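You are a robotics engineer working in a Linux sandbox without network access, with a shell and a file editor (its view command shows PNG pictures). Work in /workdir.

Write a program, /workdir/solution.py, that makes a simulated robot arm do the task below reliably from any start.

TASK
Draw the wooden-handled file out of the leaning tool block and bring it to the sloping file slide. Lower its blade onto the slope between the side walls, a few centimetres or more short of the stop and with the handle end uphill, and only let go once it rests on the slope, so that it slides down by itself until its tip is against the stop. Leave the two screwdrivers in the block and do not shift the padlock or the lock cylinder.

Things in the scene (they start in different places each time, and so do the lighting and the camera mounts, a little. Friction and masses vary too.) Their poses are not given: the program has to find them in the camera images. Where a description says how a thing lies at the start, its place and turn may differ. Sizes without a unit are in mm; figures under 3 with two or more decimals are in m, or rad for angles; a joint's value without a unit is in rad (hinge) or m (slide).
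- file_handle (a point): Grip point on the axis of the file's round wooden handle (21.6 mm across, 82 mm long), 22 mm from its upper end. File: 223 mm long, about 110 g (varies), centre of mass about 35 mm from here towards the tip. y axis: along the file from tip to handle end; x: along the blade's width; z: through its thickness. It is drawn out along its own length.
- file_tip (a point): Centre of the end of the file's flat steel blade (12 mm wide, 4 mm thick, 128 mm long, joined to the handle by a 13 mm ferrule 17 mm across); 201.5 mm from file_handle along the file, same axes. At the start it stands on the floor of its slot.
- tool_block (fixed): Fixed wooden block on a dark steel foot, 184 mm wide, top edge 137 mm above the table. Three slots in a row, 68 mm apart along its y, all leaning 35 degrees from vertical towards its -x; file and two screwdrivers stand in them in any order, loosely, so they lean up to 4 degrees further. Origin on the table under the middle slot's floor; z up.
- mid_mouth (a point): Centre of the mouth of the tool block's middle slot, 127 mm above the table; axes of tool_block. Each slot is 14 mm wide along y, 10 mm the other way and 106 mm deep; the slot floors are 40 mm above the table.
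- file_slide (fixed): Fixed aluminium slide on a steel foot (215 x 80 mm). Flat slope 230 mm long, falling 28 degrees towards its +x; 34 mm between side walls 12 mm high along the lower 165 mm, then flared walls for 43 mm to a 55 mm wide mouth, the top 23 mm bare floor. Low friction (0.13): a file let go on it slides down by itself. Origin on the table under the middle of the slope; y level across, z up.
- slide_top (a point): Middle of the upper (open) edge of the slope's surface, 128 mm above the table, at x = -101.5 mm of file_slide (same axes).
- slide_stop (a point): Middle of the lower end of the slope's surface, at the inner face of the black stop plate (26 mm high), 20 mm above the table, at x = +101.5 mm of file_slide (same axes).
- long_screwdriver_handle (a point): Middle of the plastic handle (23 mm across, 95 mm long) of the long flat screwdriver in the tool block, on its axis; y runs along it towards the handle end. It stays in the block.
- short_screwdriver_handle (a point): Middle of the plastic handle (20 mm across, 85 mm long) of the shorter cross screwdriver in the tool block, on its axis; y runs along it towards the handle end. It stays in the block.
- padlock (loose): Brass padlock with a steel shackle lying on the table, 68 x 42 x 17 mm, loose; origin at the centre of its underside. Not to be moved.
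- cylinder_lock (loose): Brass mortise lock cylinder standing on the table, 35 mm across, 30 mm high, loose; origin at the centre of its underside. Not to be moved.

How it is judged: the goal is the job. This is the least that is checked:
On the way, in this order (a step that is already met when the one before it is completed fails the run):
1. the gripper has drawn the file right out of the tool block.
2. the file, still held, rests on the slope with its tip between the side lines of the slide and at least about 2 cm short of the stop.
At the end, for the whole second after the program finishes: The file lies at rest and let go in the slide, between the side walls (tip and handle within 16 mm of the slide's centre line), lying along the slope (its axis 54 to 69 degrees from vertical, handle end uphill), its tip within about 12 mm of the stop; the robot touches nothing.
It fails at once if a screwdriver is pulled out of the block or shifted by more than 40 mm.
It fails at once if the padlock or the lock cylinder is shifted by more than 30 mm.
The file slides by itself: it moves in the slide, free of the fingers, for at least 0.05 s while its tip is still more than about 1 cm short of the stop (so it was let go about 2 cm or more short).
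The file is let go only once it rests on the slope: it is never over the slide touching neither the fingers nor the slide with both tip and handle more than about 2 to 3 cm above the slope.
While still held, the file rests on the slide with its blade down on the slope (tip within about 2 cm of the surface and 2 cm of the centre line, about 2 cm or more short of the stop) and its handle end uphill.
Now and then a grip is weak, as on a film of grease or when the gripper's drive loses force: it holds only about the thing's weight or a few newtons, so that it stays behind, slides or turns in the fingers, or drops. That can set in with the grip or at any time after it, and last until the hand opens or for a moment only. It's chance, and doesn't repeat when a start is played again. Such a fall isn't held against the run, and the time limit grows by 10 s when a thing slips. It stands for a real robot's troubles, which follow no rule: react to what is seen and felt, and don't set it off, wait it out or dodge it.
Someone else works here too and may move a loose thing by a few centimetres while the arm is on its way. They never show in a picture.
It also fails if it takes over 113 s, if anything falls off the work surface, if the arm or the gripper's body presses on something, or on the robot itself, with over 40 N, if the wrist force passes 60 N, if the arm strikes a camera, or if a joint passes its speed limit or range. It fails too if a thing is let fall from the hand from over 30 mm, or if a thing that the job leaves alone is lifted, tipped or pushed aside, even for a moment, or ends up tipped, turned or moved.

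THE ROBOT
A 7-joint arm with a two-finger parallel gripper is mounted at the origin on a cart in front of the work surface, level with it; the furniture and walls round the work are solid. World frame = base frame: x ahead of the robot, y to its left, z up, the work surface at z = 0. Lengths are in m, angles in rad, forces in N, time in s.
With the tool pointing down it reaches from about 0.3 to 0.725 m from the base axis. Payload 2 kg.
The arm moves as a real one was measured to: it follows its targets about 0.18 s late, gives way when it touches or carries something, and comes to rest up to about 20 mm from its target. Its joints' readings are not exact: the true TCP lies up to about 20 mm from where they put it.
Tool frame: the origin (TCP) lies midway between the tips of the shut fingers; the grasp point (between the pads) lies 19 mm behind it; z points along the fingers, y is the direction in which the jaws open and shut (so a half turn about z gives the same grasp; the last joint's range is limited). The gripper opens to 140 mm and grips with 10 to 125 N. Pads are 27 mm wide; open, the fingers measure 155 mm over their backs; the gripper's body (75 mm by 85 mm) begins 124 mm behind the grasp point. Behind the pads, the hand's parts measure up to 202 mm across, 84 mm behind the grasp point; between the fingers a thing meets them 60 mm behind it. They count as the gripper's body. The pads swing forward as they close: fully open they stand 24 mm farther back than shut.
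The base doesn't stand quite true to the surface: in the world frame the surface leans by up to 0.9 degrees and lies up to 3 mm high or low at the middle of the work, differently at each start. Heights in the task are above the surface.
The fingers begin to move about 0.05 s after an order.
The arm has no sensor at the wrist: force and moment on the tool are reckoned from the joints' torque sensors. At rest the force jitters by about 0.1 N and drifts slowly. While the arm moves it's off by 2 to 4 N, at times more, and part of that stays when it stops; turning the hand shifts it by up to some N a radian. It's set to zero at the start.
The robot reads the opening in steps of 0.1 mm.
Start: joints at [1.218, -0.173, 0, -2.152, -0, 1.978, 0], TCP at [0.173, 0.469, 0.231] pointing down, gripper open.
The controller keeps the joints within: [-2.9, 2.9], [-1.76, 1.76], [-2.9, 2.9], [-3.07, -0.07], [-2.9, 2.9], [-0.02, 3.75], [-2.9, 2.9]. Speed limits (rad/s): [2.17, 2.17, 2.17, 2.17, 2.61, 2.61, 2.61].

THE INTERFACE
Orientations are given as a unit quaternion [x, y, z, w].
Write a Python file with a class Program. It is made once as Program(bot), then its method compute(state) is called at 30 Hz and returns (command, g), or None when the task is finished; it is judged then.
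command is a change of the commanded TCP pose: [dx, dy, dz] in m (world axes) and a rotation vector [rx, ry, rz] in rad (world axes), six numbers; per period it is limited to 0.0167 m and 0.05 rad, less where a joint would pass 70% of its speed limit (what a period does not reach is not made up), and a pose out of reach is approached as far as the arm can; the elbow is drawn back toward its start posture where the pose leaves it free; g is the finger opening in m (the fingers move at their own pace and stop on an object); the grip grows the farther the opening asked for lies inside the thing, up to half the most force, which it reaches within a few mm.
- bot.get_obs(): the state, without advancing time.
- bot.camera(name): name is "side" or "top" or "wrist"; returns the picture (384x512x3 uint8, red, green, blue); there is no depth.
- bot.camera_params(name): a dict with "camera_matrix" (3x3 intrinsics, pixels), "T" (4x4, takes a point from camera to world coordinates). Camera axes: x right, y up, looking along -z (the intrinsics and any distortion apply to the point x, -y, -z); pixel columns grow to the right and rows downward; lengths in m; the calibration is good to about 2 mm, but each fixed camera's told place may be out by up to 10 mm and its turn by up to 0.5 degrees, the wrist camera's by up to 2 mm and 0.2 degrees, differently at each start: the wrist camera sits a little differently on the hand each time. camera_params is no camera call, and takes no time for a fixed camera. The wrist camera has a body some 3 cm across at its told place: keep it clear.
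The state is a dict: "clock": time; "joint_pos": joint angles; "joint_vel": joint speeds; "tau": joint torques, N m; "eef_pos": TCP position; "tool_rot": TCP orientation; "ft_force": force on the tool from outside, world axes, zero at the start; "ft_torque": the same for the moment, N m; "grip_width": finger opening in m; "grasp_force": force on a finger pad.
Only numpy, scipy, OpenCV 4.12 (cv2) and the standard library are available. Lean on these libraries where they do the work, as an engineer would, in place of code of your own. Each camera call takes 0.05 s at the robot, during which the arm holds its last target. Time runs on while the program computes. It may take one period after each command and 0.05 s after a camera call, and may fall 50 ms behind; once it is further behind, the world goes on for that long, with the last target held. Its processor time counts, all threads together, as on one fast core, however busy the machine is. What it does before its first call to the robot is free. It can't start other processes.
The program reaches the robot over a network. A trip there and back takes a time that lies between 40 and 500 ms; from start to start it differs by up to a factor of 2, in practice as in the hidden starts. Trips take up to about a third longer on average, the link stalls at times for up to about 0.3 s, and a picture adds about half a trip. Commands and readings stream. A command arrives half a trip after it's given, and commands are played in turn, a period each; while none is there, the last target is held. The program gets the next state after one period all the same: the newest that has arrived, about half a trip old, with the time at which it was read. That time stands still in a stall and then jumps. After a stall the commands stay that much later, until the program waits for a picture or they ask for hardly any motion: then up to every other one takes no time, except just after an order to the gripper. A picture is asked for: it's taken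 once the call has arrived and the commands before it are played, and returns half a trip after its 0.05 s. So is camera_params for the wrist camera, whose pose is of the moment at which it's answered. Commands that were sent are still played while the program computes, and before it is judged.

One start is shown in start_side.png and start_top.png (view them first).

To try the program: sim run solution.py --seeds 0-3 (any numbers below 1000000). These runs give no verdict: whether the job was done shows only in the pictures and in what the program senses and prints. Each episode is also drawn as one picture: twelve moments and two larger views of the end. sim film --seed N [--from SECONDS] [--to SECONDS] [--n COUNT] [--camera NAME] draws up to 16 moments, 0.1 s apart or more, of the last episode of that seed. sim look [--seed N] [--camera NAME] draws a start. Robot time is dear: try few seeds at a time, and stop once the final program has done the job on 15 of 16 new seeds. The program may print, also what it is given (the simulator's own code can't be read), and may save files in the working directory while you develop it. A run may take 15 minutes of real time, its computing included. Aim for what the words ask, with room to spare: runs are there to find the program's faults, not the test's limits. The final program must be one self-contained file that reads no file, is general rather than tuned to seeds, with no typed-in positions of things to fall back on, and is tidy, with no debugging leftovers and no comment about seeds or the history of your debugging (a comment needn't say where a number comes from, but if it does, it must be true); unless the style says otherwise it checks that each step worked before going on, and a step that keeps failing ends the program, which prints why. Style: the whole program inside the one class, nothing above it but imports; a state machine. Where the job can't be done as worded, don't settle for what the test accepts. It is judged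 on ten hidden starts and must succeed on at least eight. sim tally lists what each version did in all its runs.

View /workdir/start_side.png

View /workdir/start_top.png

```bash
cd /workdir; ls -la; sim --help; sim run --help; sim look --help; sim film --help; nproc; python3 -c "import cv2,scipy,numpy;print(cv2.__version__,scipy.__version__,numpy.__version__)"; pip list 2>/dev/null
```

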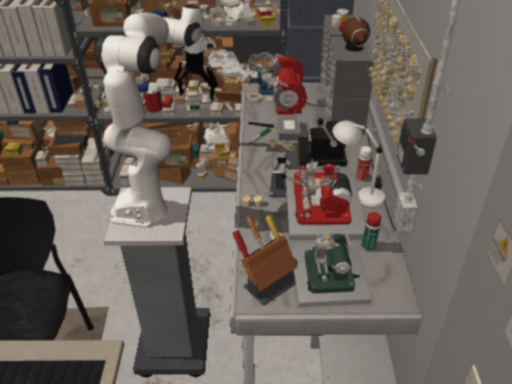

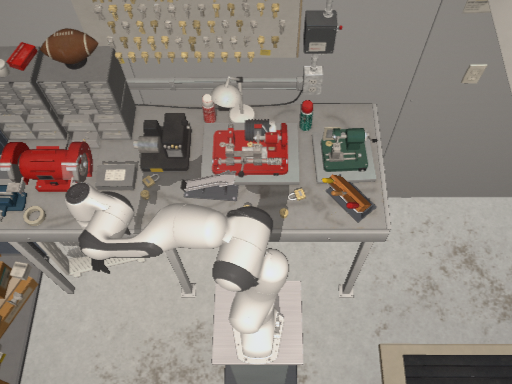

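```text
total 528
drwxr-xr-x  3 agent agent   4096 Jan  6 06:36 .
drwxr-xr-x 23 root  root    4096 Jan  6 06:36 ..
drwxr-xr-x  2 agent agent   4096 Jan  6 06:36 pics
-rw-r--r--  1 agent agent 255477 Jan  1  1970 start_side.png
-rw-r--r--  1 agent agent 270183 Jan  1  1970 start_top.png
usage: sim [-h] {run,look,film,tally} ...

positional arguments:
  {run,look,film,tally}

options:
  -h, --help            show this help message and exit
usage: sim run [-h] [--seeds SEEDS] [--film] program

positional arguments:
  program

options:
  -h, --help     show this help message and exit
  --seeds SEEDS
  --film
usage: sim look [-h] [--seed SEED] [--camera CAMERA]

options:
  -h, --help       show this help message and exit
  --seed SEED
  --camera CAMERA
usage: sim film [-h] [--seed SEED] [--from START] [--to STOP] [--n N]
                [--camera CAMERA]

options:
  -h, --help       show this help message and exit
  --seed SEED
  --from START
  --to STOP
  --n N
  --camera CAMERA
4
4.12.0 1.16.1 2.3.5
```

```bash
cd /workdir; for s in 0 1 2 3; do sim look --seed $s --camera top; done; sim look --seed 0 --camera wrist; sim look --seed 0; ls -la pics; sim tally
```

```text
picture: /workdir/pics/look_1.png
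picture: /workdir/pics/look_2.png
picture: /workdir/pics/look_3.png
picture: /workdir/pics/look_4.png
picture: /workdir/pics/look_5.png
picture: /workdir/pics/look_6.png
total 1628
drwxr-xr-x 2 agent agent   4096 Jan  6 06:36 .
drwxr-xr-x 3 agent agent   4096 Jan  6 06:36 ..
-rw-r--r-- 1 agent agent 274916 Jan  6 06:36 look_1.png
-rw-r--r-- 1 agent agent 273766 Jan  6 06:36 look_2.png
-rw-r--r-- 1 agent agent 274730 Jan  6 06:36 look_3.png
-rw-r--r-- 1 agent agent 276749 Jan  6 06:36 look_4.png
-rw-r--r-- 1 agent agent 285076 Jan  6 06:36 look_5.png
-rw-r--r-- 1 agent agent 260234 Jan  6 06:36 look_6.png
no runs yet
```

```bash
cd /workdir; python3 -c "
import cv2,numpy as np
ims=[cv2.resize(cv2.imread(f'pics/look_{i}.png')[110:260,130:400],None,fx=3.5,fy=3.5,interpolation=cv2.INTER_CUBIC) for i in range(1,5)]
cv2.imwrite('m.png',np.vstack([np.hstack(ims[:2]),np.hstack(ims[2:])]))"
```

View /workdir/m.png

View /workdir/pics/look_5.png

View /workdir/pics/look_6.png

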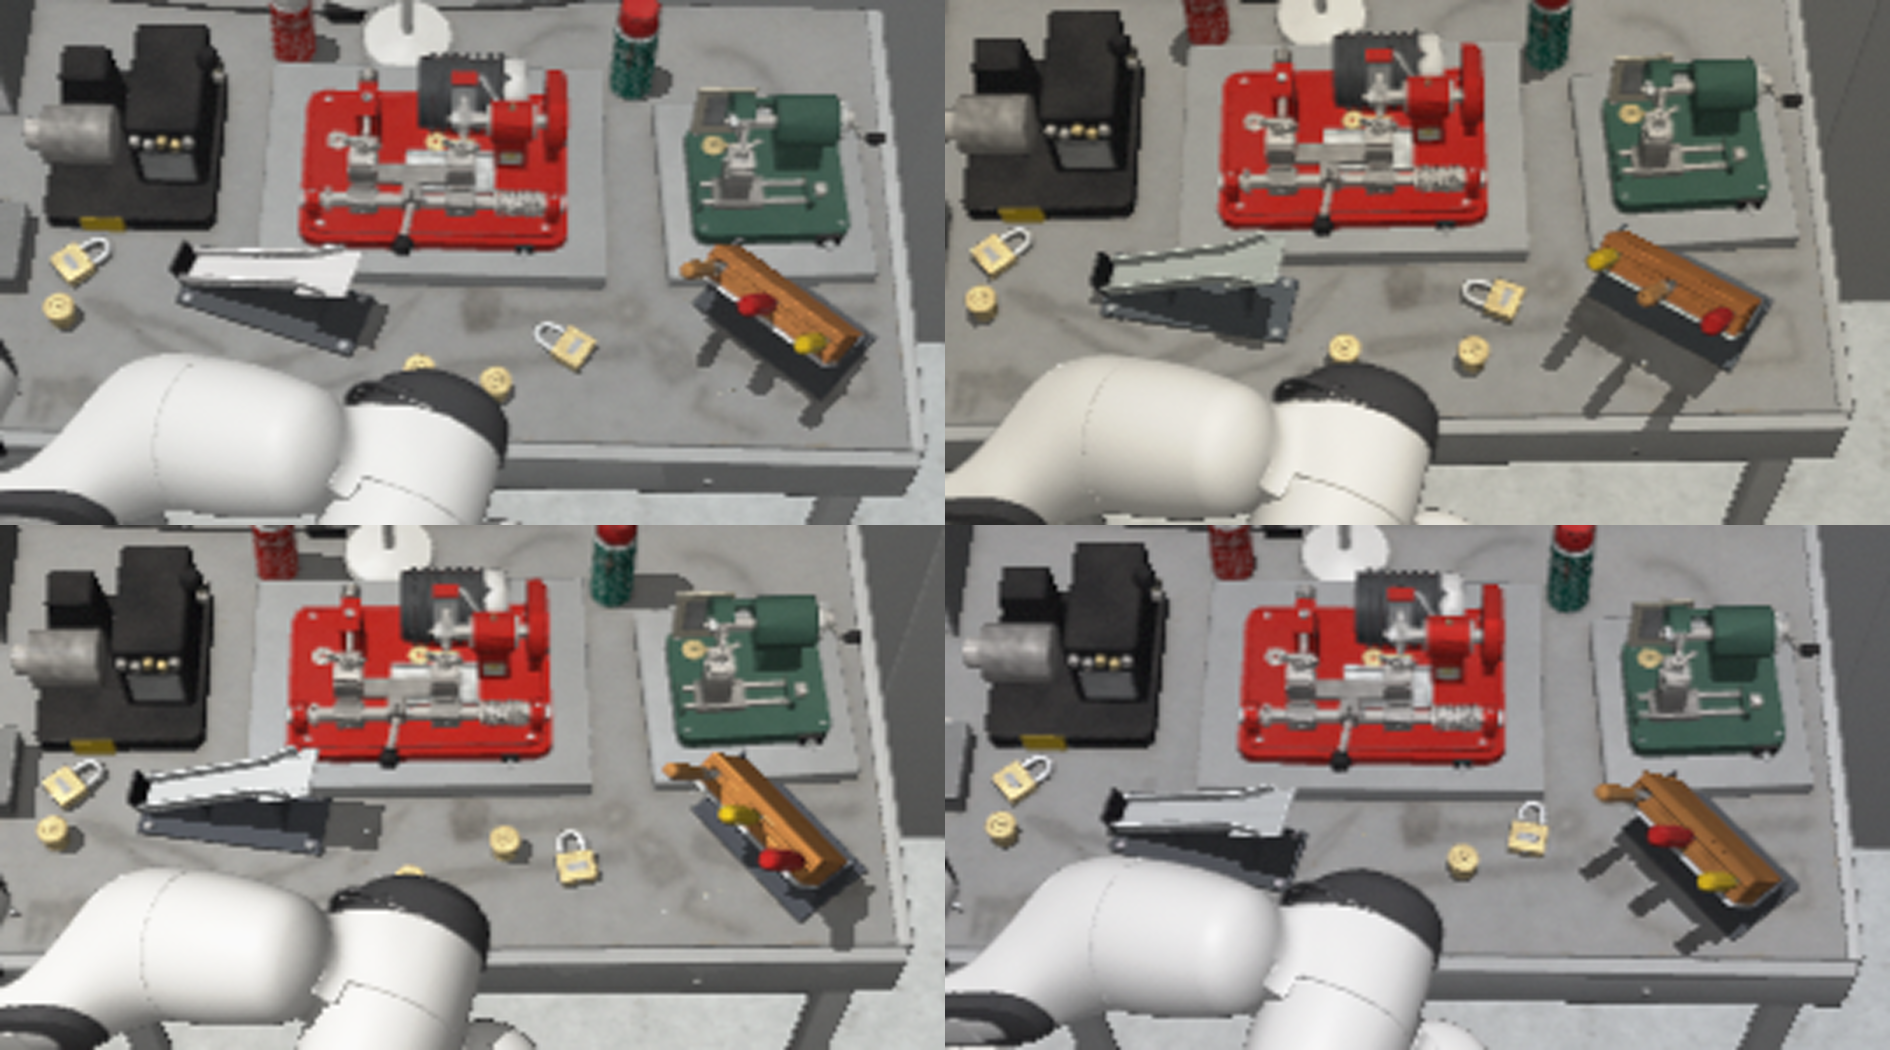

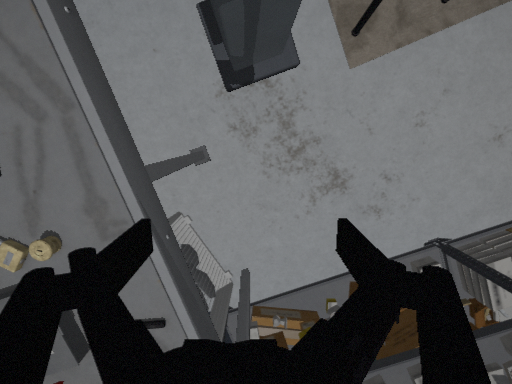

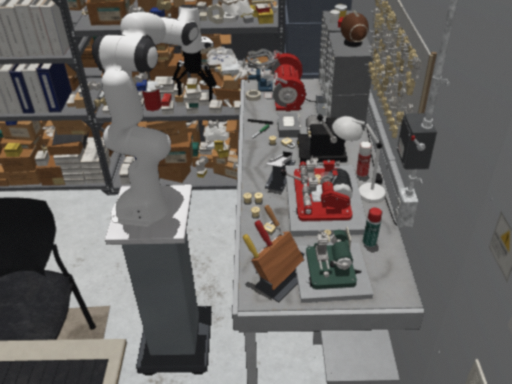

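```bash
cd /workdir; mkdir -p dev data; cat > dev/p0.py <<'E'
import numpy as np, cv2, pickle
class Program:
    def __init__(s,bot):
        s.bot=bot; s.n=0
    def compute(s,st):
        np.set_printoptions(precision=4,suppress=True)
        s.n+=1
        if s.n==1:
            print(st)
            d={}
            for c in ("side","top","wrist"):
                p=s.bot.camera_params(c); print(c,p, s.bot.get_obs()['clock'])
                d[c]=(s.bot.camera(c),p); print(s.bot.get_obs()['clock'])
            d['st']=st
            pickle.dump(d,open('/workdir/data/p0.pkl','wb'))
        print(st['clock'])
        if s.n>4: return None
        return np.zeros(6),0.14
E
sim run dev/p0.py --seeds 0; ls data pics
```

```text
seed 0: ran (3.62 s)
  peaks (forces smoothed over 0.04 s; joint_speed as a share of its limit): {'wrist_N': 0.05, 'joint_speed': 0.0}
  printed:
    {'clock': 0.0, 'joint_pos': array([ 1.218 , -0.1685,  0.    , -2.1512, -0.    ,  1.9785,  0.    ]), 'joint_vel': array([-0.0036, -0.0007, -0.003 ,  0.    ,  0.0018,  0.0049,  0.0004]), 'tau': array([ -0.0803, -26.5644,  -0.2929,  24.1519,   0.6475,   2.5988,
            -0.0284]), 'eef_pos': array([0.1727, 0.469 , 0.229 ]), 'tool_rot': array([ 0.8202,  0.572 , -0.0017,  0.0012]), 'ft_force': array([0., 0., 0.]), 'ft_torque': array([-0.0014, -0.0009, -0.0021]), 'grasp_force': 0.0, 'grip_width': 0.139932}
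    side {'camera_matrix': array([[525.6772,   0.    , 262.1957],
           [  0.    , 525.6772, 184.2475],
           [  0.    ,   0.    ,   1.    ]]), 'T': array([[ 0.9997,  0.0243,  0.0046,  0.4506],
           [-0.0115,  0.6206, -0.7841, -1.5812],
           [-0.0219,  0.7838,  0.6207,  1.3786],
           [ 0.    ,  0.    ,  0.    ,  1.    ]])} 0.0
    0.3833
    top {'camera_matrix': array([[526.5897,   0.    , 260.7795],
           [  0.    , 526.5897, 194.4042],
           [  0.    ,   0.    ,   1.    ]]), 'T': array([[ 0.0167,  0.8816, -0.4717, -0.4575],
           [-0.9998,  0.0119, -0.0131, -0.0296],
           [-0.0059,  0.4718,  0.8817,  1.8727],
           [ 0.    ,  0.    ,  0.    ,  1.    ]])} 0.3833
    0.9417
    wrist {'camera_matrix': array([[279.2522,   0.    , 255.7288],
           [  0.    , 279.2522, 194.6028],
           [  0.    ,   0.    ,   1.    ]]), 'T': array([[-0.9382, -0.3367, -0.0797,  0.1361],
           [ 0.346 , -0.9132, -0.2152,  0.3991],
           [-0.0003, -0.2294,  0.9733,  0.4518],
           [ 0.    ,  0.    ,  0.    ,  1.    ]])} 1.2833
    1.8417
    0.0
    1.875
    1.9083
    1.9417
    1.975
seed 0 drawn, picture: /workdir/pics/film_1_0.png
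1 run
data:
p0.pkl

pics:
film_1_0.png
look_1.png
look_2.png
look_3.png
look_4.png
look_5.png
look_6.png
```

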